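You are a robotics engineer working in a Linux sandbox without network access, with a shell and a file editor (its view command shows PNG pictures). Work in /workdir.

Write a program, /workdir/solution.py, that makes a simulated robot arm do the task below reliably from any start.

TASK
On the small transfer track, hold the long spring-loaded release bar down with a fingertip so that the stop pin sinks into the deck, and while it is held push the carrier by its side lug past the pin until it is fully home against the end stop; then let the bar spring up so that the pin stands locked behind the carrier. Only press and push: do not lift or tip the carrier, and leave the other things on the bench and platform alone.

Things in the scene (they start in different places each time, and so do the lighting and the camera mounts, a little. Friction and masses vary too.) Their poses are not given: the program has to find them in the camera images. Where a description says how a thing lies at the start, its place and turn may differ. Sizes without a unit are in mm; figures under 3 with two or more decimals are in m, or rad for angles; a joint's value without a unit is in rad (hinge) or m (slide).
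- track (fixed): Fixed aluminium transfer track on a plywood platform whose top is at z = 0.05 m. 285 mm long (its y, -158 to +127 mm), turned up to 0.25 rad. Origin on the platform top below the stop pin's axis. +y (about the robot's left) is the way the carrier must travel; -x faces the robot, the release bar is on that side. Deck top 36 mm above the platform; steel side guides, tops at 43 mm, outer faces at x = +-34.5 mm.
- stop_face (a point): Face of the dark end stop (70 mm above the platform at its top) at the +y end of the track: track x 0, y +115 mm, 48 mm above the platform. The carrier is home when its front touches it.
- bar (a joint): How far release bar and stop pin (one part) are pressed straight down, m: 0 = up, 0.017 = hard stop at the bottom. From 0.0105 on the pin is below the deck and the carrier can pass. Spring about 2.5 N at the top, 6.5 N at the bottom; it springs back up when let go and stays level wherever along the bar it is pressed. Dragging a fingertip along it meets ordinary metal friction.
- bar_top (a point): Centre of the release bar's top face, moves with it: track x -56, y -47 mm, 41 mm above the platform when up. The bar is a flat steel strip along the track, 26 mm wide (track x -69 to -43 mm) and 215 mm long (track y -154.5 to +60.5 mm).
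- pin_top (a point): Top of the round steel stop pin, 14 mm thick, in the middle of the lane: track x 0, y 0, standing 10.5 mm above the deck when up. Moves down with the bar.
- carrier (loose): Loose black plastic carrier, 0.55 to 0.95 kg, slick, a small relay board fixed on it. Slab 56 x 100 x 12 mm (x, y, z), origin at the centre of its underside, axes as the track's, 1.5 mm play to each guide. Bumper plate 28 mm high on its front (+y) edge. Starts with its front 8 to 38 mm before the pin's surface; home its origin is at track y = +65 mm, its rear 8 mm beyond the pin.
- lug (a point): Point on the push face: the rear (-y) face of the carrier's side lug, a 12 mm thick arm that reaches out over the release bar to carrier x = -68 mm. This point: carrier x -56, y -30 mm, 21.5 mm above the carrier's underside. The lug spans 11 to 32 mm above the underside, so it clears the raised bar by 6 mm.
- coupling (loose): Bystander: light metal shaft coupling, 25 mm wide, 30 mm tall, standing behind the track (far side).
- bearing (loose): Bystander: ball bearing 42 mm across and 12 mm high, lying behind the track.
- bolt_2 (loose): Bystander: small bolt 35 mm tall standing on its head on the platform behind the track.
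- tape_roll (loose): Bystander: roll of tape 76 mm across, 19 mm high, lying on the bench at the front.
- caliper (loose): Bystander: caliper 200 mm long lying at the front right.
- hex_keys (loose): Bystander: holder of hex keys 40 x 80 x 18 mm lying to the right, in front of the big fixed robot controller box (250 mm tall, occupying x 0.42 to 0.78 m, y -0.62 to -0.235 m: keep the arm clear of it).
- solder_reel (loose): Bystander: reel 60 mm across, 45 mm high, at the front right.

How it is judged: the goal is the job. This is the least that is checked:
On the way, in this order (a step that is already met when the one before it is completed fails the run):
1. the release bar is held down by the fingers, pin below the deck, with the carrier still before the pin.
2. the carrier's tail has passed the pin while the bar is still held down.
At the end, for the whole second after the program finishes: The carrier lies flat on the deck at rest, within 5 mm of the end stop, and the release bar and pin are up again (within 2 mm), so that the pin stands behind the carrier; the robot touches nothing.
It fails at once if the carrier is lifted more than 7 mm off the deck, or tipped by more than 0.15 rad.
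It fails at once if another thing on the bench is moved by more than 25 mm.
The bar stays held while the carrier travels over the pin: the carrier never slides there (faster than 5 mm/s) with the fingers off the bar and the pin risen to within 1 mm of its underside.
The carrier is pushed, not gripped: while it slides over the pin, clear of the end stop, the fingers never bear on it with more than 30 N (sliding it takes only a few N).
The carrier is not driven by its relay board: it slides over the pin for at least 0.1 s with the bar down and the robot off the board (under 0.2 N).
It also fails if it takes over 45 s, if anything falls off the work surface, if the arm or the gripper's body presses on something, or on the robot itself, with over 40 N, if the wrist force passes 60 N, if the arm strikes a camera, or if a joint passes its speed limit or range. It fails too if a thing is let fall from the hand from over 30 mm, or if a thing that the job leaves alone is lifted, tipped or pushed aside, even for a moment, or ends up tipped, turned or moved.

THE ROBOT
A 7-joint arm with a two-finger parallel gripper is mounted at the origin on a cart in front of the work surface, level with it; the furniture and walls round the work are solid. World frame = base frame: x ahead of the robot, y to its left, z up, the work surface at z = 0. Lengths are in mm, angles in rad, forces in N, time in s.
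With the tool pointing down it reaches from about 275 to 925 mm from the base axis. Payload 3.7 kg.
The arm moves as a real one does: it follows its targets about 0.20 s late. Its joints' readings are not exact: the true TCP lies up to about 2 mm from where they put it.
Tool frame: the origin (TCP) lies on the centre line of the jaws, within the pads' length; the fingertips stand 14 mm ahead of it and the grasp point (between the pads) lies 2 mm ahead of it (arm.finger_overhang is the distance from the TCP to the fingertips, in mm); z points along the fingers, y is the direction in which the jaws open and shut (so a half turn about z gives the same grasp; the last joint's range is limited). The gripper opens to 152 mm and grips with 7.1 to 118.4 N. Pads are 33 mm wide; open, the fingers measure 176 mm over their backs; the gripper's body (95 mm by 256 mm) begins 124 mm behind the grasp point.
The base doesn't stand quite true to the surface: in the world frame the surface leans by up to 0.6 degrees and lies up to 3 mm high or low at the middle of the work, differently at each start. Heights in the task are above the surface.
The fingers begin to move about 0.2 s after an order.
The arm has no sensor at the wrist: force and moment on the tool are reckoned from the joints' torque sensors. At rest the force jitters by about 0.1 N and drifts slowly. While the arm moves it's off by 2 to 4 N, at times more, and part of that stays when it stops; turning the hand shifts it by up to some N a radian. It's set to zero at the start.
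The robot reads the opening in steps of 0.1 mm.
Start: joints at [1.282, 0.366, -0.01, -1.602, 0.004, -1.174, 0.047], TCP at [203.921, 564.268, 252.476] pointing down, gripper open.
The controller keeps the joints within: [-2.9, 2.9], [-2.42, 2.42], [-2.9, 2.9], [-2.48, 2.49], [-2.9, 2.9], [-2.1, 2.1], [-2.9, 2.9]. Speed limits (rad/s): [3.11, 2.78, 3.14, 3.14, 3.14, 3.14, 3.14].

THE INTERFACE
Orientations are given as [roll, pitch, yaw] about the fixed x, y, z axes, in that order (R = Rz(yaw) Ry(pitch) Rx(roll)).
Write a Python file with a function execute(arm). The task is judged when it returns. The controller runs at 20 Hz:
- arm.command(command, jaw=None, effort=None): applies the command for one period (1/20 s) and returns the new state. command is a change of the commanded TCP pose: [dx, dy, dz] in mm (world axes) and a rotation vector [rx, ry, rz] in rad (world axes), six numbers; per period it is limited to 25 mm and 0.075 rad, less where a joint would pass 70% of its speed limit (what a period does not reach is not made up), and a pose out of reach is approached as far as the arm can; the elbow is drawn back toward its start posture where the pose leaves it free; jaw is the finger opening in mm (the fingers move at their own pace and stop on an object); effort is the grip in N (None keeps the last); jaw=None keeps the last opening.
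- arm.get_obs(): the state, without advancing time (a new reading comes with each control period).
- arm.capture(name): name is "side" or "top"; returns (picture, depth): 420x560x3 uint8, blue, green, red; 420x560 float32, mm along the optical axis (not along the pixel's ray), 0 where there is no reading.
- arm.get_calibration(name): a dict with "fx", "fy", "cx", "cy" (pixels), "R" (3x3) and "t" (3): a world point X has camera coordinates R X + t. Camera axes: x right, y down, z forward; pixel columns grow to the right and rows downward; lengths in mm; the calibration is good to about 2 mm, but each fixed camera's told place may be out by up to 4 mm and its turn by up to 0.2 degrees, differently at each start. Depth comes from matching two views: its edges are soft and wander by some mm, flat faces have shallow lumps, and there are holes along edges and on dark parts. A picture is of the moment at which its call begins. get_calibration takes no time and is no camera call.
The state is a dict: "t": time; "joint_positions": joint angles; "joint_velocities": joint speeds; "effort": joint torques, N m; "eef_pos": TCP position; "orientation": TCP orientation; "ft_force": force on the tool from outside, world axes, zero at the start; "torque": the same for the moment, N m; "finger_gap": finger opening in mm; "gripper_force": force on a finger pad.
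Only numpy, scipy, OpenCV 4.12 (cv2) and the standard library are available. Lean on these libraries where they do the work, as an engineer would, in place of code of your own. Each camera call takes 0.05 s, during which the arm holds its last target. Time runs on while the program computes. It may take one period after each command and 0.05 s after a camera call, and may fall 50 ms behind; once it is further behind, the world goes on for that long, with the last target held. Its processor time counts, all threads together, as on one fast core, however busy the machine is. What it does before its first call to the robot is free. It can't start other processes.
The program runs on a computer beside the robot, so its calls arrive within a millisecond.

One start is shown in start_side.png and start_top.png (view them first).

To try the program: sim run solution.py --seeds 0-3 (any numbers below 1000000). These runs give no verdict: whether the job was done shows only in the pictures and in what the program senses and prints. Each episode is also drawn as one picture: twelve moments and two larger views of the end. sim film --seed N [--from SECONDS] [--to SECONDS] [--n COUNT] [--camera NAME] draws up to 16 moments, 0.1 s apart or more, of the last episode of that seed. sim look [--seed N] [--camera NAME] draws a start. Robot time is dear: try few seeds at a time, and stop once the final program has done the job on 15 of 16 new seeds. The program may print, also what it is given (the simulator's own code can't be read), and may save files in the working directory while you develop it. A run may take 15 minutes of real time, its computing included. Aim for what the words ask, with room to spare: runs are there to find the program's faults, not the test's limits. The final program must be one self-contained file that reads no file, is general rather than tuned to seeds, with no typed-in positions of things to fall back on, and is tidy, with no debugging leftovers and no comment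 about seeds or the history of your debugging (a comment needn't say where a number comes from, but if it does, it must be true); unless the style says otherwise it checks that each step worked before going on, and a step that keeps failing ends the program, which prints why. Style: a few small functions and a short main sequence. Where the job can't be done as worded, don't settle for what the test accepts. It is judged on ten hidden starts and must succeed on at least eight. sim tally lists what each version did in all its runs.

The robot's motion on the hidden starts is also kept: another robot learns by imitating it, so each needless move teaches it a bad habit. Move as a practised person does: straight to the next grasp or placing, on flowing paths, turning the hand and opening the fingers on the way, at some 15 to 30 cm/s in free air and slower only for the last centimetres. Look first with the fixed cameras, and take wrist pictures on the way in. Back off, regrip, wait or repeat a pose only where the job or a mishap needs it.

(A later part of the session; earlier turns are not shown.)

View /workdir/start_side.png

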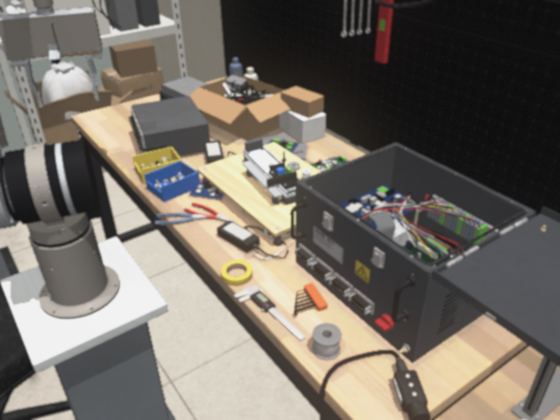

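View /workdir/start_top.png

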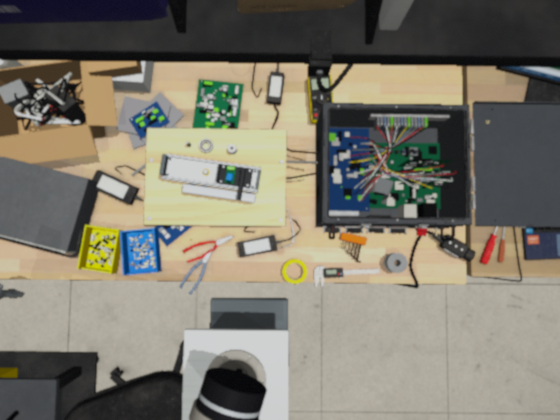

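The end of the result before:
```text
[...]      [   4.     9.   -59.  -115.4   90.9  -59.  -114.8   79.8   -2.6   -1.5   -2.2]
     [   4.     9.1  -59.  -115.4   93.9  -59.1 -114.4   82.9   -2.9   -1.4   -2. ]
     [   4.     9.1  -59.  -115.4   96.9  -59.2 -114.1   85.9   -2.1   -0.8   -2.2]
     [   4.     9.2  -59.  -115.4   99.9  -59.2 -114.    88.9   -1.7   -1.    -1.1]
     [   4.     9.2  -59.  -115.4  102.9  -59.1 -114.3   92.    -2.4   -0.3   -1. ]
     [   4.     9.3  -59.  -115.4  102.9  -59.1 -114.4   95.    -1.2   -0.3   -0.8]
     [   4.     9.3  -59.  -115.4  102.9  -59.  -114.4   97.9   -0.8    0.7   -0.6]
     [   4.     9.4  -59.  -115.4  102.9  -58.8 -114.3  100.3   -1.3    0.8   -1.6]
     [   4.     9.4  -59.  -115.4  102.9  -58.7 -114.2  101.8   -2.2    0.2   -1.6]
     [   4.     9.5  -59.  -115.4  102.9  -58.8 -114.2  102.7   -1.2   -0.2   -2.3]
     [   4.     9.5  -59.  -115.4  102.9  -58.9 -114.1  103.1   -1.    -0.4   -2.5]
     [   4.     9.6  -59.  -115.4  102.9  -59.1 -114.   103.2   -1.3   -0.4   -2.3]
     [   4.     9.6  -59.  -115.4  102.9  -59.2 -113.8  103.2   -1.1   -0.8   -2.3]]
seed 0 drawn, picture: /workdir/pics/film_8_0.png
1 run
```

```bash
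cd /workdir; cat > solution.py <<'E'
"""Hold the release bar down with the shut fingertips and slide them along it, pushing the carrier home by its lug.

Lengths are in mm. The track frame has its origin on the platform below the pin, and +y along the carrier's travel.
"""
import cv2
import numpy as np
from scipy.optimize import least_squares
from scipy.spatial.transform import Rotation
from scipy.special import expit

DT = 0.05
X, Y, Z = np.eye(3)

# Shapes seen from above, as boxes (x0, x1, y0, y1, top); later boxes cover earlier ones.
PLATFORM_Z, BAR_TOP, BAR_REAR = 50.0, 41.0, -154.5
TRACK = [(-34.5, 34.5, -158, 127, 36), (-34.5, -29.5, -158, 115, 43), (29.5, 34.5, -158, 115, 43),
         (-69, -43, BAR_REAR, 60.5, BAR_TOP), (-30, 30, 115, 127, 70)]
CARRIER = [(-28, 28, -50, 50, 48), (-28, 28, 46, 50, 64), (-68, 28, -30, -18, 68), (-18, 22, 5, 30, 60)]
LUG_Y, HOME_Y = -30.0, 65.0         # push face on the carrier; the carrier's origin when home
SPRING_PRELOAD, SPRING_RATE = 2.5, 4.0 / 17.0

PAD_HALF = 16.5                     # the shut fingers push with the edge of their pads
LANE_X = -59.0                      # on the bar and the lug, well clear of the side guide
HOLD_DEPTH = 14.0                   # between pin below the deck (10.5) and the hard stop (17)
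DOUBT = 10.0                        # how far things may be from where the camera puts them


class Failed(Exception):
    """A step did not work."""


def top_cloud(arm):
    """World points of a depth picture from the top camera, and the camera's position."""
    cal, depth = arm.get_calibration("top"), arm.capture("top")[1]
    v, u = np.nonzero(depth)
    rays = np.c_[(u - cal["cx"]) / cal["fx"], (v - cal["cy"]) / cal["fy"], np.ones(len(u))]
    return (rays * depth[v, u, None] - cal["t"]) @ cal["R"], -cal["t"] @ cal["R"]


def track_xy(points, x, y, yaw):
    """Track x and y of world points, for a track at the given place and turn."""
    dx, dy = points[:, 0] - x, points[:, 1] - y
    return np.cos(yaw) * dx + np.sin(yaw) * dy, np.cos(yaw) * dy - np.sin(yaw) * dx


def model_height(x, y, carrier_y, blur=1.6):
    """Height of track and carrier above the platform, with edges as soft as the depth picture's."""
    height = np.zeros_like(x)
    for boxes, v in ((TRACK, y), (CARRIER, y - carrier_y)):
        for x0, x1, y0, y1, top in boxes:
            cover = (expit((x - x0) / blur) - expit((x - x1) / blur)) * (expit((v - y0) / blur) - expit((v - y1) / blur))
            height += cover * (top - height)
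    return height


def match_track(points, cell=4.0):
    """Rough (x, y, yaw) of the track: the best match of its model in a height map of the arm's reach."""
    points = points[(points[:, 0] > 275) & (np.hypot(points[:, 0], points[:, 1]) < 925)]
    corner = points[:, :2].min(0)
    index = ((points[:, :2] - corner) / cell).astype(int)
    total, count = np.zeros((2, *index.max(0) + 1))
    np.add.at(total, tuple(index.T), np.clip(points[:, 2] - PLATFORM_Z, -30, 100))
    np.add.at(count, tuple(index.T), 1)
    heights = np.float32(total / np.maximum(count, 1))
    grid = np.mgrid[-100:101:cell, -180:181:cell]
    matches = []
    for yaw in np.linspace(-0.3, 0.3, 13):
        x, y = np.reshape(track_xy(grid.reshape(2, -1).T, 0, 0, yaw), grid.shape)
        mask = np.float32((x > -85) & (x < 50) & (y > -170) & (y < 140))
        cost = cv2.matchTemplate(heights, np.float32(model_height(x, y, -80)), cv2.TM_SQDIFF, mask=mask) / mask.sum()
        best = np.array(np.unravel_index(cost.argmin(), cost.shape))
        matches.append((cost.min(), *(corner + (best + 0.5) * cell - grid[:, 0, 0]), yaw))
    return min(matches)[1:]


def fit_track(points, pose):
    """Refine the pose; returns (x, y, yaw), the carrier's track y, the platform's z and the median misfit."""
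    x, y = track_xy(points, *pose)
    points = points[(x > -95) & (x < 55) & (y > -175) & (y < 145) & (abs(points[:, 2] - PLATFORM_Z - 35) < 60)]

    def misfit(p):
        x, y = track_xy(points, *p[:3])
        return model_height(x, y, p[3]) + p[4] + p[5] * x + p[6] * y - points[:, 2]

    fit = least_squares(misfit, [*pose, -80, PLATFORM_Z, 0, 0], loss="soft_l1", f_scale=3, ftol=1e-4,
                        x_scale=[1, 1, 0.01, 1, 1, 0.01, 0.01])
    return fit.x[:3], fit.x[3], fit.x[4], np.median(abs(fit.fun))


def platform_normal(points, pose):
    """Normal of the platform, from a robust plane fit to the bare wood round the track."""
    x, y = track_xy(points, *pose)
    on_track = (x > -80) & (x < 45) & (y > -170) & (y < 140)
    wood = points[(abs(x) < 200) & (abs(y) < 250) & ~on_track & (abs(points[:, 2] - PLATFORM_Z) < 12)]
    basis = np.c_[wood[:, :2] - pose[:2], np.ones(len(wood))]
    plane = least_squares(lambda p: basis @ p - wood[:, 2], [0, 0, PLATFORM_Z], loss="cauchy", f_scale=3).x
    normal = np.array([-plane[0], -plane[1], 1])
    return normal / np.linalg.norm(normal)


def find_track(arm):
    """The track frame (origin, axes as columns) and the carrier's track y."""
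    for _ in range(3):
        points, eye = top_cloud(arm)
        pose, carrier_y, level, misfit = fit_track(points, match_track(points))
        if misfit < 5 and abs(pose[2]) < 0.3 and -103 < carrier_y < -57:
            # The platform's known height takes out the depth picture's scale error.
            points = eye + (points - eye) * (eye[2] - PLATFORM_Z) / (eye[2] - level)
            pose, carrier_y, _, _ = fit_track(points, pose)
            along = [-np.sin(pose[2]), np.cos(pose[2]), 0]
            axes = Rotation.align_vectors([platform_normal(points, pose), along], [Z, Y], weights=[np.inf, 1])[0]
            return np.array([*pose[:2], PLATFORM_Z]), axes.as_matrix(), carrier_y
    raise Failed("the track with its carrier before the pin was not found in the top picture")


class Hand:
    """The shut fingertips, commanded and read in the track frame."""

    def __init__(self, arm, origin, axes):
        self.arm, self.axes = arm, axes
        self.origin = origin + arm.finger_overhang * Z
        self.read(arm.get_obs())
        self.target = self.pos

    def read(self, state):
        self.state = state
        self.pos = (state["eef_pos"] - self.origin) @ self.axes
        self.force = state["ft_force"] @ self.axes

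    def step(self, target, turn=(0, 0, 0)):
        self.read(self.arm.command([*self.axes @ (target - self.target), *turn], jaw=0, effort=40))
        self.target = target


def ease(u):
    """Smooth rise from 0 to 1, at rest at both ends."""
    u = np.clip(u, 0, 1)
    return u * u * (3 - 2 * u)


def approach(hand, goal, speed=280.0, accel=450.0, brake=250.0, end_speed=20.0):
    """Sweep over the bench and come straight down onto goal, turning the jaws across the track on the way."""
    start, over = hand.target, goal + 35 * Z
    u = np.linspace(0, 1, 200)[:, None]
    controls = start, start + (over - start) * [0.6, 0.6, 0], over + 130 * Z, over
    path = np.vstack([sum(w * u ** i * (1 - u) ** (3 - i) * c for i, (w, c) in enumerate(zip((1, 3, 3, 1), controls))), goal])
    arc = np.r_[0, np.cumsum(np.linalg.norm(np.diff(path, axis=0), axis=1))]
    facing = Rotation.from_matrix(hand.axes @ np.c_[Y, X, -Z])
    turn = (facing * Rotation.from_euler("xyz", hand.state["orientation"]).inv()).as_rotvec()
    done = v = 0.0
    while done < arc[-1]:
        left = arc[-1] - done
        v = min(v + accel * DT, speed, np.sqrt(end_speed ** 2 + 2 * brake * left), end_speed + 2.2 * left)
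        share = np.diff(ease(np.array([done, done + v * DT]) / (0.85 * arc[-1])))
        done += v * DT
        hand.step(np.array([np.interp(done, arc, c) for c in path.T]), turn * share)
        if np.linalg.norm(hand.force) > 20:
            raise Failed("the hand met something on its way to the bar")


def spring_onset(heights, forces):
    """Height of the bar's top: where the spring's known force curve best fits the forces felt on the way down."""
    tops = np.arange(min(heights) - 0.2, BAR_TOP + DOUBT, 0.2)
    depth = tops[:, None] - heights
    spring = np.where(depth > 0, SPRING_PRELOAD + SPRING_RATE * depth, 0)
    cost = np.var(forces - spring, axis=1)
    return tops[cost.argmin()]


def press_bar(hand, speed=20.0):
    """Feel for the bar and press it down to the holding depth; returns the height to hold."""
    heights, forces, hold = [], [], -np.inf
    while hand.target[2] > hold + 0.01:
        hand.step(hand.target - Z * min(speed * DT, hand.target[2] - hold))
        heights.append(hand.pos[2])
        forces.append(hand.force[2])
        if hand.pos[2] < BAR_TOP:
            hold = spring_onset(np.array(heights), np.array(forces)) - HOLD_DEPTH
        if forces[-1] - np.median(forces) > 12:
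            raise Failed("the fingertips met something hard instead of the sprung bar")
        if hand.target[2] < BAR_TOP - HOLD_DEPTH - DOUBT:
            raise Failed("the fingertips did not feel the bar")
    return hold


def push_home(hand, hold, speed=80.0, accel=160.0, creep=14.0):
    """Slide along the held bar, taking the carrier along, until the end stop is felt."""
    home = HOME_Y + LUG_Y - PAD_HALF
    v, drag = 0.0, []
    while hand.pos[1] < home + DOUBT:
        v = min(v + accel * DT, speed, max(creep, 2.5 * (home - 4 - hand.target[1])))
        hand.step(np.array([LANE_X, hand.target[1] + v * DT, hold]))
        drag.append(-hand.force[1])
        if hand.pos[1] > home - DOUBT and drag[-1] > np.median(drag[-25:]) + 8:
            return
        if drag[-1] > 30:
            raise Failed("the carrier is stuck short of the end stop")
    raise Failed("the end stop was not felt")


def let_go(hand, periods=24):
    """Ease off the lug, then rise so that the bar springs up and the fingers are clear."""
    start = np.array([hand.target[0], hand.pos[1] - 2, hand.target[2]])
    for u in np.arange(1, periods + 8) / periods:
        hand.step(start - 8 * ease(3 * u) * Y + 80 * ease(u) * Z)


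def execute(arm):
    try:
        origin, axes, carrier_y = find_track(arm)
        hand = Hand(arm, origin, axes)
        lug = carrier_y + LUG_Y
        gap = np.clip((lug - BAR_REAR) / 2, 14, 20)
        approach(hand, np.array([LANE_X, lug - gap - PAD_HALF, BAR_TOP + DOUBT]))
        hold = press_bar(hand)
        push_home(hand, hold)
        let_go(hand)
    except Failed as why:
        print("Stopped:", why)
E
cat > wrap.py <<'E'

import pickle, os
_exec=execute; _LOG=[]; _PH=[0]; _INFO={}
_step=Hand.step
def _s(self,target,turn=(0,0,0)):
    _step(self,target,turn);_LOG.append([_PH[0],self.state['t'],*self.target,*self.pos,*self.force,*self.state['joint_velocities']])
Hand.step=_s
def _w(name,k):
    f=globals()[name]
    def g(*a,**kw):
        _PH[0]=k;r=f(*a,**kw);_INFO[name]=r;return r
    globals()[name]=g
for _k,_n in enumerate(['find_track','approach','press_bar','push_home','let_go']):_w(_n,_k)
def execute(arm):
    _exec(arm);L=np.array(_LOG);np.set_printoptions(precision=4,suppress=True)
    ft=_INFO['find_track'];h=_INFO.get('press_bar',np.nan);p=L[L[:,0]==3]
    print('origin',ft[0],'along',ft[1][:,1],'carrier %.1f'%ft[2],'bartop %.1f'%(h+HOLD_DEPTH))
    if len(p):
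        d=h+HOLD_DEPTH-p[p[:,6]>p[0,6]+10,7]
        print('depth %.1f..%.1f'%(d.min(),d.max()),'x %.1f..%.1f'%(p[:,5].min(),p[:,5].max()),'stop err %.1f'%(L[:,6][L[:,0]>=3].max()-18.5),'Fz max %.1f'%p[:,10].max(),'Fy max %.1f'%-L[L[:,0]>=3,9].min())
    n=len(os.listdir('/workdir/logs'))
    pickle.dump((L,_INFO,{c:(arm.capture(c),arm.get_calibration(c)) for c in('top','side')}),open('/workdir/logs/%03d_%d.pkl'%(n,ft[0][0]),'wb'))
E
cat > plot.py <<'E'
import numpy as np,cv2,pickle,glob,sys
fs=sorted(glob.glob('logs/*'))[-int(sys.argv[1]):];rows=[]
def panel(t,ys,lo,hi,name,ph,step):
    im=np.full((300,560,3),255,'u1');fx=lambda t:(t-t0)/(t1-t0)*559;fy=lambda y:(hi-y)/(hi-lo)*299
    for g in np.arange(np.ceil(lo/step)*step,hi,step):cv2.line(im,(0,int(fy(g))),(559,int(fy(g))),(220,)*3);cv2.putText(im,'%g'%g,(0,int(fy(g))),0,.4,0)
    for g in np.arange(np.ceil(t0),t1):cv2.putText(im,'%g'%g,(int(fx(g)),295),0,.4,0)
    for i in np.nonzero(np.diff(ph))[0]:cv2.line(im,(int(fx(t[i])),0),(int(fx(t[i])),299),(160,)*3)
    for y,c in zip(ys,[(0,0,255),(0,150,0),(255,0,0)]):cv2.polylines(im,[np.int32(np.c_[fx(t),fy(y)])],False,c,1,cv2.LINE_AA)
    cv2.putText(im,name,(150,15),0,.5,0);return im
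for f in fs:
    L,I,_=pickle.load(open(f,'rb'));t=L[:,1];t0=t[L[:,0]==2][0]-1;t1=t[-1];top=I.get('press_bar',27)+14
    rows.append(np.hstack([panel(t,[L[:,4]-top,L[:,7]-top,L[:,5]+59],-20,10,f+' zcmd z x',L[:,0],2),panel(t,L[:,8:11].T,-30,20,'F xyz',L[:,0],5),panel(t,[L[:,3],L[:,6]],-170,40,'y',L[:,0],20)]))
cv2.imwrite('t.png',np.vstack(rows))
E
mkdir -p logs; cat solution.py wrap.py > dev.py; sim run dev.py --seeds 0-2; python3 plot.py 3
```

View /workdir/t.png

```text
seed 0: ran (11.94 s, 0.19 s of it while the program computed)
  peaks (forces smoothed over 0.04 s; joint_speed as a share of its limit): {'wrist_N': 18.69, 'joint_speed': 0.23}
  printed:
    origin [631.0507  90.5221  50.    ] along [0.238  0.9713 0.0057] carrier -70.9 bartop 44.4
    depth 14.4..16.7 x -62.2..-58.8 stop err -3.3 Fz max 8.4 Fy max 17.9
seed 1: ran (12.07 s, 0.17 s of it while the program computed)
  peaks (forces smoothed over 0.04 s; joint_speed as a share of its limit): {'wrist_N': 20.49, 'joint_speed': 0.32}
  printed:
    origin [588.9741  87.904   50.    ] along [-0.2386  0.9711  0.0032] carrier -83.5 bartop 42.5
    depth 18.5..19.0 x -62.0..-58.7 stop err -4.6 Fz max 8.5 Fy max 19.8
seed 2: ran (11.97 s, 0.17 s of it while the program computed)
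  peaks (forces smoothed over 0.04 s; joint_speed as a share of its limit): {'wrist_N': 20.29, 'joint_speed': 0.26}
  printed:
    origin [557.6971 111.7567  50.    ] along [0.1964 0.9805 0.0073] carrier -75.0 bartop 42.4
    depth 13.9..16.5 x -62.7..-58.8 stop err -2.1 Fz max 8.8 Fy max 20.9
seed 0 drawn, picture: /workdir/pics/film_11_0.png
seed 1 drawn, picture: /workdir/pics/film_11_1.png
seed 2 drawn, picture: /workdir/pics/film_11_2.png
3 run
```

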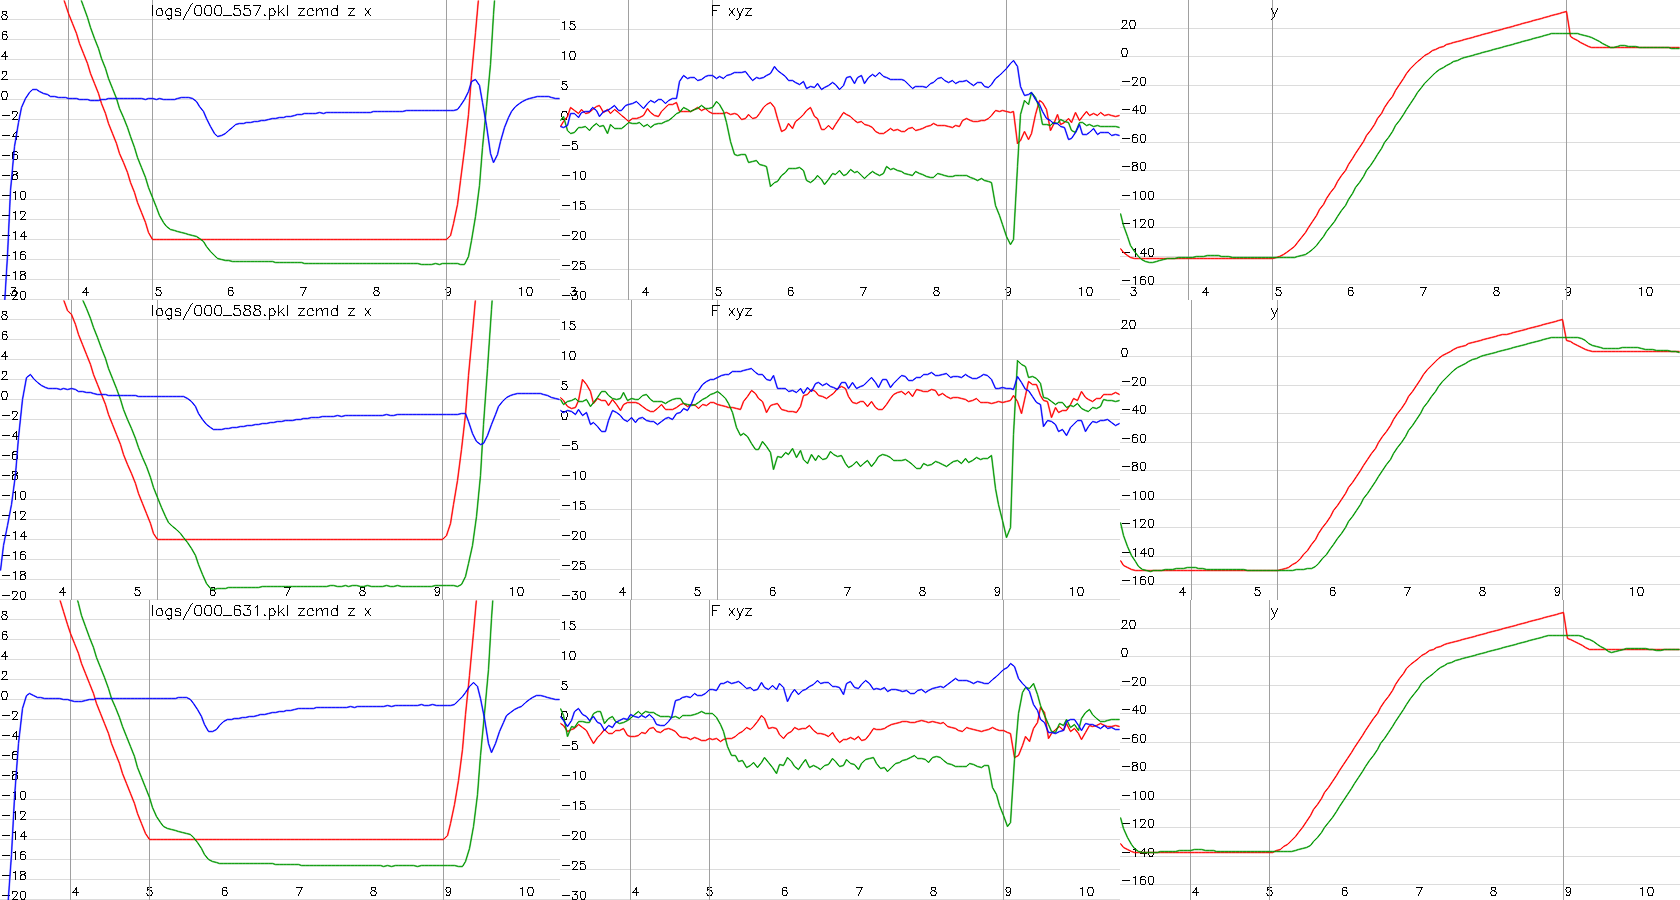

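```bash
cd /workdir; python3 -c "
import numpy as np,pickle
np.set_printoptions(precision=1,suppress=True,linewidth=170,threshold=99999)
L,I,_=pickle.load(open('logs/000_588.pkl','rb'));L[:,11:]*=1000
print(L[(L[:,1]>3.8)&(L[:,1]<7)]);print(L[(L[:,1]>7)][::3])"
```

View /workdir/pics/film_11_1.png

```text
[[   1.     3.8  -59.  -150.    61.   -57.8 -149.4   74.5    3.1    4.7   -2.1  -50.3   72.    66.6  -87.8    2.8  155.2    0.5]
 [   1.     3.9  -59.  -150.    58.9  -57.9 -149.3   70.9    2.4    4.1   -0.1  -47.5   61.8   63.4  -78.5   -1.9  140.5   -0.6]
 [   1.     3.9  -59.  -150.    57.   -57.9 -149.    67.7    3.4    3.5    1.4  -48.2   53.8   61.5  -70.    -0.3  124.2    2. ]
 [   1.     4.   -59.  -150.    55.4  -57.9 -148.9   64.9    2.4    3.3    1.1  -42.9   48.7   58.6  -62.4   -2.2  107.1    1.6]
 [   1.     4.   -59.  -150.    53.9  -57.9 -148.6   62.3    1.5    3.5    0.7  -41.4   41.9   56.   -58.9    1.5  100.2   -2. ]
 [   1.     4.1  -59.  -150.    52.6  -57.9 -148.4   60.1    2.5    4.5    0.   -42.2   38.6   54.8  -49.5   -2.1   88.1   -0.4]
 [   1.     4.1  -59.  -150.    51.4  -57.9 -148.2   58.1    2.9    3.3   -0.3  -40.8   30.5   54.2  -45.    -2.8   80.2   23.7]
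 [   1.     4.2  -59.  -150.    51.   -57.9 -148.    56.4    2.9    3.6    0.3  -37.2   26.8   53.5  -41.1    1.5   68.3   24.9]
 [   2.     4.2  -59.  -150.    50.   -58.  -147.9   54.8    2.9    3.4   -0.5  -35.8   22.2   52.8  -36.1  -48.8   56.3   25.6]
 [   2.     4.3  -59.  -150.    49.   -58.1 -148.3   53.6    2.8    3.4    0.2  -37.    18.6   46.8  -29.3  -47.5   51.    24. ]
 [   2.     4.3  -59.  -150.    48.   -58.2 -148.7   52.6    2.1    4.     0.3  -37.6   15.9   45.1  -26.6  -38.8   48.2   23. ]
 [   2.     4.4  -59.  -150.    47.   -58.3 -148.9   51.6    1.7    4.2   -0.2  -34.6   12.6   44.4  -26.6  -31.2   44.8   24.9]
 [   2.     4.4  -59.  -150.    46.   -58.3 -149.1   50.6    1.4    3.4   -0.3  -34.1   10.7   44.7  -28.8  -29.2   46.3   22. ]
 [   2.     4.5  -59.  -150.    45.   -58.4 -149.3   49.7    1.4    3.    -0.3  -34.9   12.3   42.9  -29.2  -31.7   45.2   22.2]
 [   2.     4.5  -59.  -150.    44.   -58.4 -149.4   48.6    1.9    2.9   -0.7  -29.2   12.5   44.3  -26.8  -28.6   45.9   17.1]
 [   2.     4.6  -59.  -150.    43.   -58.5 -149.4   47.6    2.5    3.1   -0.3  -30.3   15.    44.3  -27.9  -27.2   44.8   17.3]
 [   2.     4.6  -59.  -150.    42.   -58.5 -149.5   46.6    1.7    2.7    0.2  -27.8   15.1   40.7  -24.2  -23.5   47.1   17.9]
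 [   2.     4.7  -59.  -150.    41.   -58.5 -149.5   45.6    1.7    3.1    0.4  -29.1   16.    40.6  -26.7  -18.7   42.7   19.6]
 [   2.     4.7  -59.  -150.    40.   -58.6 -149.6   44.5    1.7    3.3    0.1  -29.1   15.3   38.9  -28.1  -22.4   44.9   19.6]
 [   2.     4.8  -59.  -150.    39.   -58.6 -149.6   43.5    2.1    3.6    1.1  -28.2   18.5   39.6  -25.7  -20.7   44.7   13.5]
 [   2.     4.8  -59.  -150.    38.   -58.6 -149.6   42.5    2.6    3.5    1.2  -27.3   14.6   41.3  -26.1  -18.1   44.3   15.9]
 [   2.     4.9  -59.  -150.    37.   -58.6 -149.6   41.5    2.8    2.8    1.8  -28.7   17.6   36.4  -25.5  -17.1   43.4   16. ]
 [   2.     4.9  -59.  -150.    36.   -58.6 -149.6   40.5    2.1    2.6    1.5  -26.5   14.8   34.5  -23.9  -19.4   42.    13.2]
 [   2.     5.   -59.  -150.    35.   -58.6 -149.7   39.5    2.5    2.3    2.7  -25.    17.    35.   -26.9  -21.    40.9   15.1]
 [   2.     5.   -59.  -150.    34.   -58.6 -149.7   38.6    2.4    2.6    4.4  -26.1   15.4   36.1  -21.1  -17.    39.6   14. ]
 [   2.     5.1  -59.  -150.    33.   -58.6 -149.7   37.7    1.9    2.8    4.8  -25.3   13.8   32.1  -24.9  -14.4   44.    13.4]
 [   2.     5.1  -59.  -150.    32.   -58.6 -149.7   36.7    2.5    3.3    5.9  -26.2   15.    34.2  -24.6  -17.    46.2   16.2]
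 [   2.     5.2  -59.  -150.    31.   -58.6 -149.7   35.7    2.3    3.7    6.4  -21.3   16.9   35.2  -23.9  -15.9   44.8   13.1]
 [   2.     5.2  -59.  -150.    30.   -58.6 -149.7   34.7    2.8    4.2    6.6  -25.4   19.6   33.   -27.   -15.5   42.9   14.9]
 [   2.     5.3  -59.  -150.    29.   -58.6 -149.7   33.7    2.9    4.3    6.7  -24.5   17.5   30.4  -26.3  -13.8   44.1   13.9]
 [   2.     5.3  -59.  -150.    28.5  -58.6 -149.7   32.7    2.5    4.7    7.1  -22.9   18.3   31.1  -26.1  -13.4   45.6   12.4]
 [   3.     5.4  -59.  -149.6   28.5  -58.7 -149.7   31.7    2.4    4.2    7.4  -23.    18.2   32.8  -24.9  -17.    40.1   13.3]
 [   3.     5.4  -59.  -148.8   28.5  -58.7 -149.7   30.8    2.3    3.5    7.6  -19.4   14.    28.2  -17.9  -17.2   35.8   17.6]
 [   3.     5.5  -59.  -147.6   28.5  -58.7 -149.7   30.1    2.     2.6    7.6  -18.7    6.4   26.1  -19.2  -19.8   28.5   24.7]
 [   3.     5.5  -59.  -146.    28.5  -58.7 -149.7   29.7    2.     1.2    8.    -7.7    0.2   22.5  -17.7  -25.5   24.1   31.8]
 [   3.     5.6  -59.  -144.    28.5  -58.7 -149.6   29.4    1.9   -1.2    8.1    1.8    0.4   17.4  -19.5  -30.4   31.5   40.9]
 [   3.     5.6  -59.  -141.6   28.5  -58.7 -149.6   29.1    1.7   -2.6    8.1   -1.6   -0.3   14.9  -19.9  -27.6   34.    51. ]
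 [   3.     5.7  -59.  -138.8   28.5  -58.7 -149.3   28.7    3.    -2.3    8.1    0.9    0.8   19.1  -27.4  -12.5   29.1   64.8]
 [   3.     5.7  -59.  -135.6   28.5  -58.9 -148.9   28.1    3.9   -2.8    8.3    1.8    3.    24.2  -31.5  -13.4   31.    79.3]
 [   3.     5.8  -59.  -132.    28.5  -59.2 -148.2   27.5    4.9   -3.9    8.5    9.1   -1.    18.6  -43.3  -16.6   31.4   90.1]
 [   3.     5.8  -59.  -128.    28.5  -59.7 -146.9   26.8    4.4   -4.9    7.9   42.9   -0.4   16.3  -51.6  -14.6   20.5  102.1]
 [   3.     5.9  -59.  -124.    28.5  -60.4 -144.8   25.9    3.6   -4.9    7.5   73.    -0.7   15.2  -59.2  -17.3   20.6  114.4]
 [   3.     5.9  -59.  -120.    28.5  -61.  -141.9   24.9    3.    -3.6    7.5   90.8   -0.7   17.8  -61.8  -17.1   18.9  125.5]
 [   3.     6.   -59.  -116.    28.5  -61.5 -138.5   24.     1.2   -4.5    6.7  107.2  -14.7   16.8  -61.9  -12.6   24.6  132.9]
 [   3.     6.   -59.  -112.    28.5  -61.8 -134.9   23.5    2.3   -5.5    6.5  112.7  -29.7   16.2  -68.   -14.2   22.1  142.1]
 [   3.     6.1  -59.  -108.    28.5  -62.  -131.4   23.4    2.5   -8.4    7.3  112.3  -36.5   14.8  -63.7  -20.6   23.7  139.2]
 [   3.     6.1  -59.  -104.    28.5  -62.  -127.7   23.5    2.6   -6.2    5.1  122.   -38.4   13.5  -63.6   -5.9   27.6  144.4]
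 [   3.     6.2  -59.  -100.    28.5  -62.  -123.8   23.5    1.6   -6.3    5.3  127.   -40.2   16.5  -62.3   -9.9   27.3  144.4]
 [   3.     6.2  -59.   -96.    28.5  -61.9 -119.8   23.6    1.5   -5.5    5.2  126.6  -37.7   18.5  -62.5   -9.3   26.4  147.5]
 [   3.     6.3  -59.   -92.    28.5  -61.9 -115.8   23.6    1.3   -5.8    4.7  129.1  -36.3   16.4  -61.3   -9.1   24.7  147.5]
 [   3.     6.3  -59.   -88.    28.5  -61.8 -111.7   23.6    1.4   -4.9    4.8  129.7  -32.7   15.5  -59.7  -13.4   25.1  146.8]
 [   3.     6.4  -59.   -84.    28.5  -61.8 -107.7   23.6    1.1   -6.3    4.6  130.   -34.7   15.6  -58.1  -10.4   26.   151.4]
 [   3.     6.4  -59.   -80.    28.5  -61.7 -103.7   23.6    2.2   -5.2    5.3  128.4  -33.8   13.2  -53.6   -9.8   26.1  149. ]
 [   3.     6.5  -59.   -76.    28.5  -61.7  -99.7   23.6    4.    -6.7    4.4  131.8  -33.    16.4  -59.1  -11.7   27.1  147.7]
 [   3.     6.5  -59.   -72.    28.5  -61.6  -95.8   23.6    4.2   -7.3    5.3  130.7  -33.6   14.1  -56.3  -12.3   24.2  152.3]
 [   3.     6.6  -59.   -68.    28.5  -61.6  -91.8   23.6    5.    -5.8    4.7  132.2  -31.7   16.5  -50.6   -9.5   23.9  151.7]
 [   3.     6.6  -59.   -64.    28.5  -61.5  -87.7   23.7    4.7   -6.8    6.   133.4  -31.1   13.4  -53.4   -9.5   22.4  150.7]
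 [   3.     6.7  -59.   -60.    28.5  -61.5  -83.8   23.7    4.    -6.     6.2  133.3  -31.3   16.1  -50.6  -11.5   23.   149. ]
 [   3.     6.7  -59.   -56.    28.5  -61.4  -79.8   23.7    3.8   -6.6    5.7  135.3  -31.2   14.6  -50.4  -11.    20.6  153.7]
 [   3.     6.8  -59.   -52.    28.5  -61.4  -75.8   23.7    3.6   -6.6    6.   131.4  -27.1   14.2  -46.4  -11.2   19.9  147.6]
 [   3.     6.8  -59.   -48.    28.5  -61.3  -71.8   23.7    4.1   -5.4    5.6  135.3  -26.5   11.   -46.6   -9.6   18.3  152.1]
 [   3.     6.9  -59.   -44.    28.5  -61.3  -67.8   23.7    4.4   -5.9    5.4  134.3  -27.6   13.   -44.5   -8.5   17.   153.3]
 [   3.     6.9  -59.   -40.    28.5  -61.2  -63.8   23.7    5.2   -6.2    5.1  137.4  -26.1   14.1  -42.7   -6.8   16.3  153.9]
 [   3.     7.   -59.   -36.    28.5  -61.2  -59.8   23.7    5.6   -6.     6.2  134.5  -23.3   14.9  -41.4   -8.6   16.5  152.7]]
[[   3.     7.   -59.   -32.    28.5  -61.1  -55.8   23.7    5.3   -7.4    6.2  134.1  -23.6   11.7  -37.9  -11.6   16.   153.1]
 [   3.     7.2  -59.   -20.    28.5  -61.   -43.8   23.7    2.6   -6.9    5.3  136.8  -21.6   12.2  -36.1   -8.5   15.8  154.8]
 [   3.     7.3  -59.    -8.9   28.5  -60.9  -31.9   23.7    2.3   -6.8    6.4  136.   -21.2   13.8  -29.9   -8.9    9.9  154.4]
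 [   3.     7.5  -59.    -1.2   28.5  -60.8  -20.6   23.8    1.8   -6.1    5.3  116.   -16.9   15.8  -23.6   -6.2    9.6  129. ]
 [   3.     7.6  -59.     4.    28.5  -60.7  -11.9   23.8    3.5   -6.3    5.4   83.2  -10.2   12.1  -14.4   -6.3    7.8   93.1]
 [   3.     7.8  -59.     7.5   28.5  -60.6   -5.9   23.8    4.7   -6.8    7.3   58.5   -7.3    9.7   -9.5   -5.4    4.9   67.9]
 [   3.     7.9  -59.     9.8   28.5  -60.6   -1.9   23.8    3.9   -7.5    6.5   34.7   -6.5    8.3   -5.9   -6.8    3.8   43.4]
 [   3.     8.1  -59.    11.9   28.5  -60.6    0.9   23.8    4.7   -7.3    7.5   24.4   -0.5    4.3   -4.8   -6.7    3.3   32. ]
 [   3.     8.2  -59.    14.    28.5  -60.6    3.    23.8    4.9   -7.     7.4   23.7   -4.2    4.9   -3.7   -3.8    0.6   30.7]
 [   3.     8.4  -59.    16.1   28.5  -60.5    5.1   23.8    3.9   -7.8    7.8   20.3   -1.2    3.7   -5.    -4.4    2.3   28.1]
 [   3.     8.5  -59.    18.2   28.5  -60.5    7.2   23.8    3.7   -6.9    7.1   22.8   -6.6    4.4   -3.5   -3.     1.6   31. ]
 [   3.     8.7  -59.    20.3   28.5  -60.5    9.3   23.8    3.1   -7.1    7.3   23.9   -2.5    4.    -5.4   -4.6    4.5   30.4]
 [   3.     8.8  -59.    22.4   28.5  -60.5   11.4   23.7    2.9   -6.6    7.2   23.3   -3.1    0.9   -5.1   -4.4    1.3   28.1]
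 [   3.     9.   -59.    24.5   28.5  -60.5   13.5   23.7    2.7   -6.     6.8   22.7   -3.8    3.8   -4.3   -3.1    4.2   31.8]
 [   3.     9.1  -59.    26.6   28.5  -60.4   13.9   23.8    2.8  -16.8    5.3   15.4   -0.2   -2.2   -4.4  -19.5    1.    29.5]
 [   4.     9.3  -59.     9.3   31.9  -60.5   13.7   23.8    4.    -2.4    5.1  -39.6    1.3   13.8   -2.4   16.6    4.  -128.3]
 [   4.     9.4  -59.     5.1   41.   -60.4   11.4   24.7    4.     9.     5.   -62.9  -34.9    4.2    0.3   -1.6  -37.6  -77.9]
 [   4.     9.6  -59.     3.9   53.8  -63.2    7.3   30.7    5.9    6.9    2.9  -44.2  -95.7    0.3   66.8   -1.5 -197.8  -50.8]
 [   4.     9.7  -59.     3.9   68.5  -62.6    5.8   45.6    3.     3.5   -0.1  -14.9 -151.8    0.3  108.3   -1.  -209.5   -6.8]
 [   4.     9.9  -59.     3.9   83.1  -59.7    6.2   63.2    1.1    2.8   -2.1    3.  -145.1    0.5  109.6   -0.4 -223.3   -0.4]
 [   4.    10.   -59.     3.9   96.   -58.6    6.9   79.1    2.5    2.3   -1.3    1.  -119.2   -0.6  100.8   -1.1 -213.5    1.4]
 [   4.    10.2  -59.     3.9  105.   -58.3    5.9   92.7    4.7    1.9   -0.2   -0.4  -93.1  -11.1   86.9  -22.5 -176.1   17.3]
 [   4.    10.3  -59.     3.9  108.5  -58.4    4.9  102.7    3.1    2.    -0.3    2.   -56.5   -0.5   55.8   -9.4 -114.    13.2]
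 [   4.    10.5  -59.     3.9  108.5  -58.5    4.7  107.7    4.2    3.3   -0.1   -8.7  -17.3   -1.6   18.2   -1.8  -39.3    6.1]
 [   4.    10.6  -59.     3.9  108.5  -58.9    3.6  108.6    4.5    3.    -0.9   -9.9   -1.3    3.1    2.1   -4.8   -7.8    6.5]]
```

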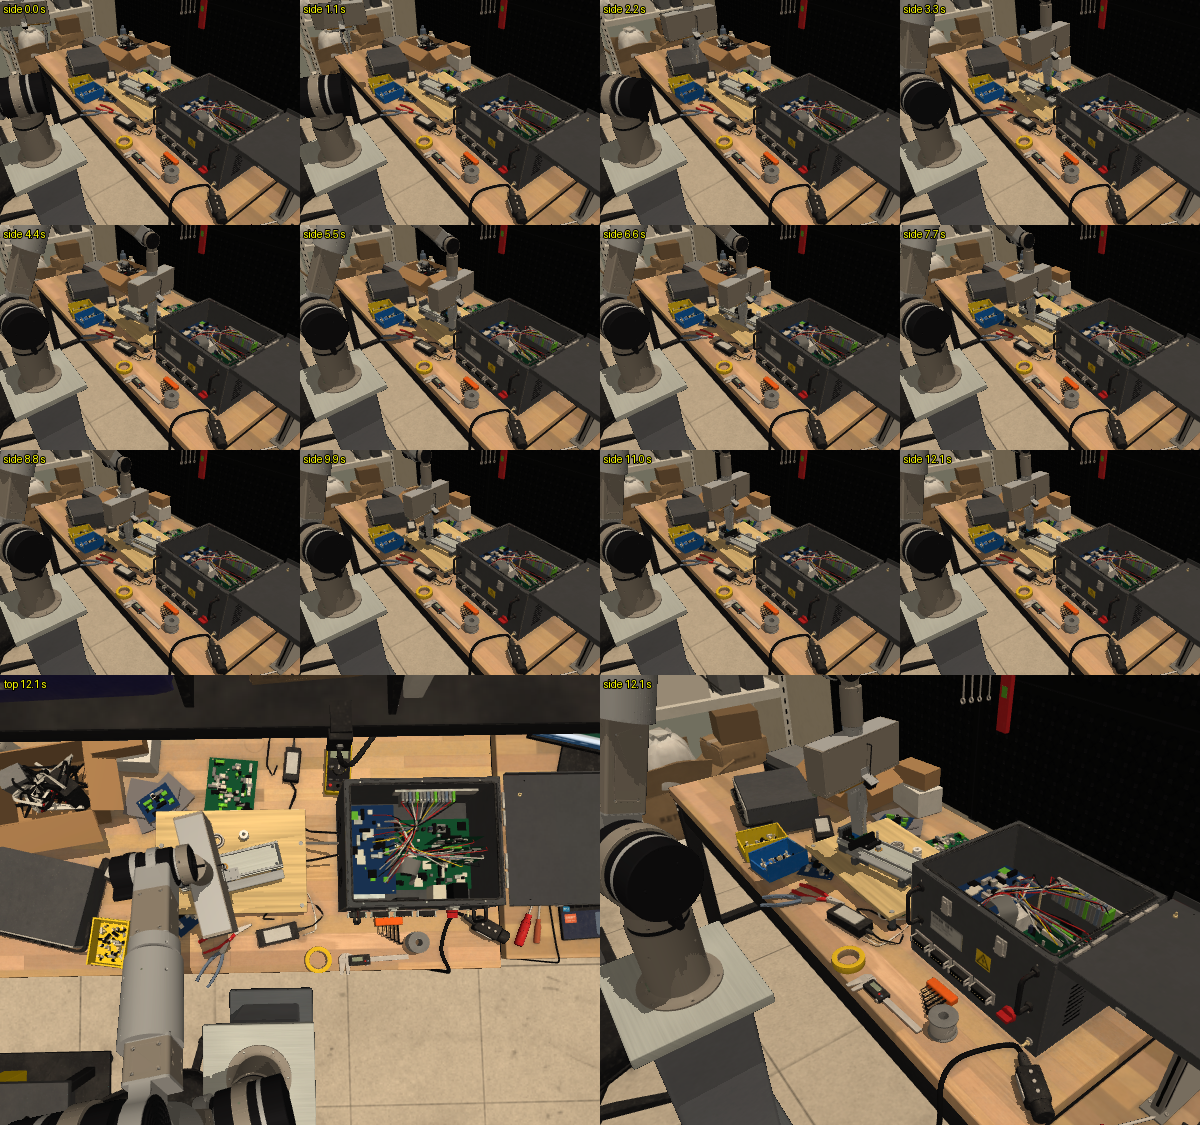

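```bash
cd /workdir; (cat solution.py; cat <<'E'
import pickle
def execute(arm):
    hand=Hand(arm,np.array([589,88,150.]),Rotation.from_euler('z',.24).as_matrix());out=[]
    approach(hand,np.array([-59,-150,60.]))
    for yaw,ki,kp in((.24,0,0),(.24,.08,.5),(.05,0,0),(.05,.08,.5)):
        d=Rotation.from_euler('z',yaw-.24).apply(Y);L=[]
        def st(p):
            hand.step(p);L.append([hand.state['t'],*p,*hand.pos,*hand.force,*hand.state['joint_velocities']])
        for i in range(30):st(hand.target-Z)
        p=hand.target.copy();s=v=I=0;k=0
        while s<165:
            v=min(v+8,80,max(14,2.5*(160-s)));s+=v*DT;k+=1
            e=p[2]-hand.pos[2] if k>6 else 0;I+=ki*e
            st(p+d*s+Z*(I+kp*e))
        out.append(np.array(L));a=hand.target.copy()
        for i in range(1,31):hand.step(a+(np.array([-59,-150,60.])-a)*ease(i/30)+Z*20*np.sin(np.pi*i/30)**2)
    pickle.dump(out,open('/workdir/data/air.pkl','wb'))
E
) > exp.py; sim run exp.py --seeds 1; python3 -c "
import numpy as np,pickle
np.set_printoptions(precision=1,suppress=True,linewidth=200)
for L in pickle.load(open('data/air.pkl','rb')):print('z',L[26::2,6]-30);print('c',L[26::2,3]-30);print('j2',(L[26::2,11]*1000).round());print('j4',(L[26::2,13]*1000).round());print('fz',L[26::2,9]);print()"
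```

```text
seed 1: ran (30.2 s)
  peaks (forces smoothed over 0.04 s; joint_speed as a share of its limit): {'wrist_N': 1.85, 'joint_speed': 0.31}
seed 1 drawn, picture: /workdir/pics/film_12_1.png
1 run
z [ 7.5  5.5  3.5  1.8  0.7 -0.6 -2.2 -3.7 -2.9 -1.1  0.1  0.6  0.7  0.7  0.7  0.7  0.7  0.7  0.7  0.7  0.7  0.7  0.7  0.8  0.8  0.7  0.7  0.7  0.7  0.7  0.7  0.7  0.7  0.7  0.7]
c [3. 1. 0. 0. 0. 0. 0. 0. 0. 0. 0. 0. 0. 0. 0. 0. 0. 0. 0. 0. 0. 0. 0. 0. 0. 0. 0. 0. 0. 0. 0. 0. 0. 0. 0.]
j2 [ 11.  10.  10.   4.  -1.  -2.  -0. -35. -74. -74. -61. -50. -41. -40. -42. -35. -34. -34. -28. -30. -23. -24. -22. -16.  -9.  -9.  -8.  -4.  -5.  -2.  -5.  -0.   1.  -3.  -2.]
j4 [-32. -34. -31. -24. -25. -36. -45. -59. -66. -64. -67. -65. -58. -57. -55. -52. -46. -45. -39. -38. -36. -33. -26. -23. -18. -12.  -8.  -8.  -6.  -5.  -4.  -4.  -5.  -4.   0.]
fz [ 2.6  2.6  3.   2.3  2.1  2.7  1.8  0.3  0.4 -0.5  0.1 -0.9  0.2 -0.2  0.5  0.1 -0.4  0.8 -0.6  0.1 -0.3  0.7 -0.1  0.2  0.1  1.3  1.1  1.2  1.3  1.9  1.4  1.4  0.8  1.5  1.2]

z [ 7.5  5.5  3.5  1.8  0.9 -0.1 -1.5 -3.2 -2.7 -0.1  1.8  2.   1.2  0.6  0.5  0.7  0.7  0.6  0.5  0.4  0.4  0.3  0.3  0.3  0.2  0.2  0.1  0.1  0.1  0.1  0.1  0.   0.   0.   0. ]
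c [ 3.   1.   0.   0.   0.  -0.3  0.4  1.5  2.6  2.   0.6 -0.2 -0.3 -0.   0.  -0.1 -0.3 -0.4 -0.4 -0.4 -0.4 -0.5 -0.5 -0.5 -0.6 -0.6 -0.6 -0.6 -0.6 -0.6 -0.6 -0.6 -0.6 -0.6 -0.6]
j2 [ 17.  17.  18.   6.  -0.   1.   1. -10. -67. -84. -63. -35. -31. -32. -36. -37. -31. -28. -25. -25. -24. -23. -19. -13.  -9.  -7.  -4.  -5.   1.   1.  -0.  -4.   1.   1.   0.]
j4 [-28. -30. -25. -22. -21. -30. -40. -52. -50. -51. -61. -71. -67. -54. -50. -49. -50. -44. -42. -37. -32. -31. -27. -21. -15. -11.  -8.  -4.  -4.  -1.  -1.  -3.  -0.  -3.  -1.]
fz [ 1.3  0.8  0.4 -0.4  0.1  0.1  0.6 -1.   1.3  0.2  2.   1.8  1.5 -0.2 -0.7  0.4  0.1  0.8  0.6  1.1  1.9 -0.  -0.9 -1.9 -1.9 -1.  -0.6 -0.1 -0.4 -0.3 -0.9 -0.9 -0.5 -0.3 -0.5]

z [ 7.4  5.5  3.5  1.8  1.   0.4 -0.4 -1.4 -2.5 -3.2 -2.  -0.5  0.3  0.6  0.7  0.7  0.7  0.7  0.7  0.7  0.7  0.7  0.6  0.6  0.5  0.5  0.5  0.5  0.5  0.5  1.3  2.   2.4  2.6  1.9]
c [3. 1. 0. 0. 0. 0. 0. 0. 0. 0. 0. 0. 0. 0. 0. 0. 0. 0. 0. 0. 0. 0. 0. 0. 0. 0. 0. 0. 0. 0. 0. 0. 0. 0. 0.]
j2 [ 18.  18.  17.   8.   1.   3.  -1.  -1.   1. -26. -45. -36. -25. -17. -10. -12.  -9.  -8.  -5.  -4.   1.  -1.   1.   0.  -1.   0.  -2.  -0.  -1.   0.   1.   0.   1.   5.  20.]
j4 [-27. -26. -26. -16. -14. -19. -22. -29. -29. -31. -27. -23. -23. -20. -18. -17. -11.  -7.  -6.  -3.  -2.   1.  -3.  -1.  -3.   1.   0.   2.  -1.   4.  24.  11.   8.   8.   6.]
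fz [ 0.8  1.8  1.6  1.2  1.9  1.9  2.1  0.9  0.3 -0.3 -1.   0.1 -0.1 -0.9  0.1  0.6 -0.6 -0.4 -0.4  0.5 -0.9 -1.1 -0.  -0.9 -0.9 -1.  -1.7 -1.8 -0.6 -0.2  0.9 -0.2 -0.3  0.5 -0.8]

z [ 7.4  5.4  3.4  1.7  0.9  0.4 -0.4 -1.4 -2.4 -2.6 -0.7  1.3  1.8  1.3  0.7  0.5  0.6  0.7  0.6  0.5  0.4  0.4  0.3  0.2  0.2  0.2  0.2  0.2  0.2  0.2  0.8  1.5  1.6  0.5 -0.6]
c [ 3.   1.   0.   0.   0.  -0.4 -0.1  0.5  1.2  2.1  1.9  0.9 -0.  -0.3 -0.1  0.  -0.1 -0.2 -0.4 -0.4 -0.4 -0.4 -0.5 -0.5 -0.5 -0.5 -0.5 -0.6 -0.6 -0.6 -0.8 -1.3 -1.8 -1.8 -1.2]
j2 [ 17.  18.  18.  10.   1.  -1.   0.   1.   2. -36. -53. -39. -16.  -7.  -8. -11. -10.  -8.  -5.  -1.  -0.   1.  -3.  -2.   1.  -0.   2.   0.   0.   1.  -1.  -1.  16.  24.  16.]
j4 [-24. -26. -27. -16. -14. -20. -23. -25. -25. -21. -20. -23. -27. -28. -21. -13.  -9.  -5.  -6.  -4.  -1.   0.  -2.   2.   0.  -2.  -1.  -0.  -3.  -1.  23.  12.   6.  -1.   8.]
fz [ 0.7  0.2  1.1  1.1  1.   0.8  0.4  0.6  0.5 -0.2 -0.6 -0.2  2.1  0.8 -0.1 -0.7 -0.1 -0.3  0.3 -0.6  0.3 -1.4 -1.  -0.6 -1.2 -1.5 -0.7  0.2  0.5  0.2 -1.3 -0.4 -0.6 -1.3 -1.3]
```

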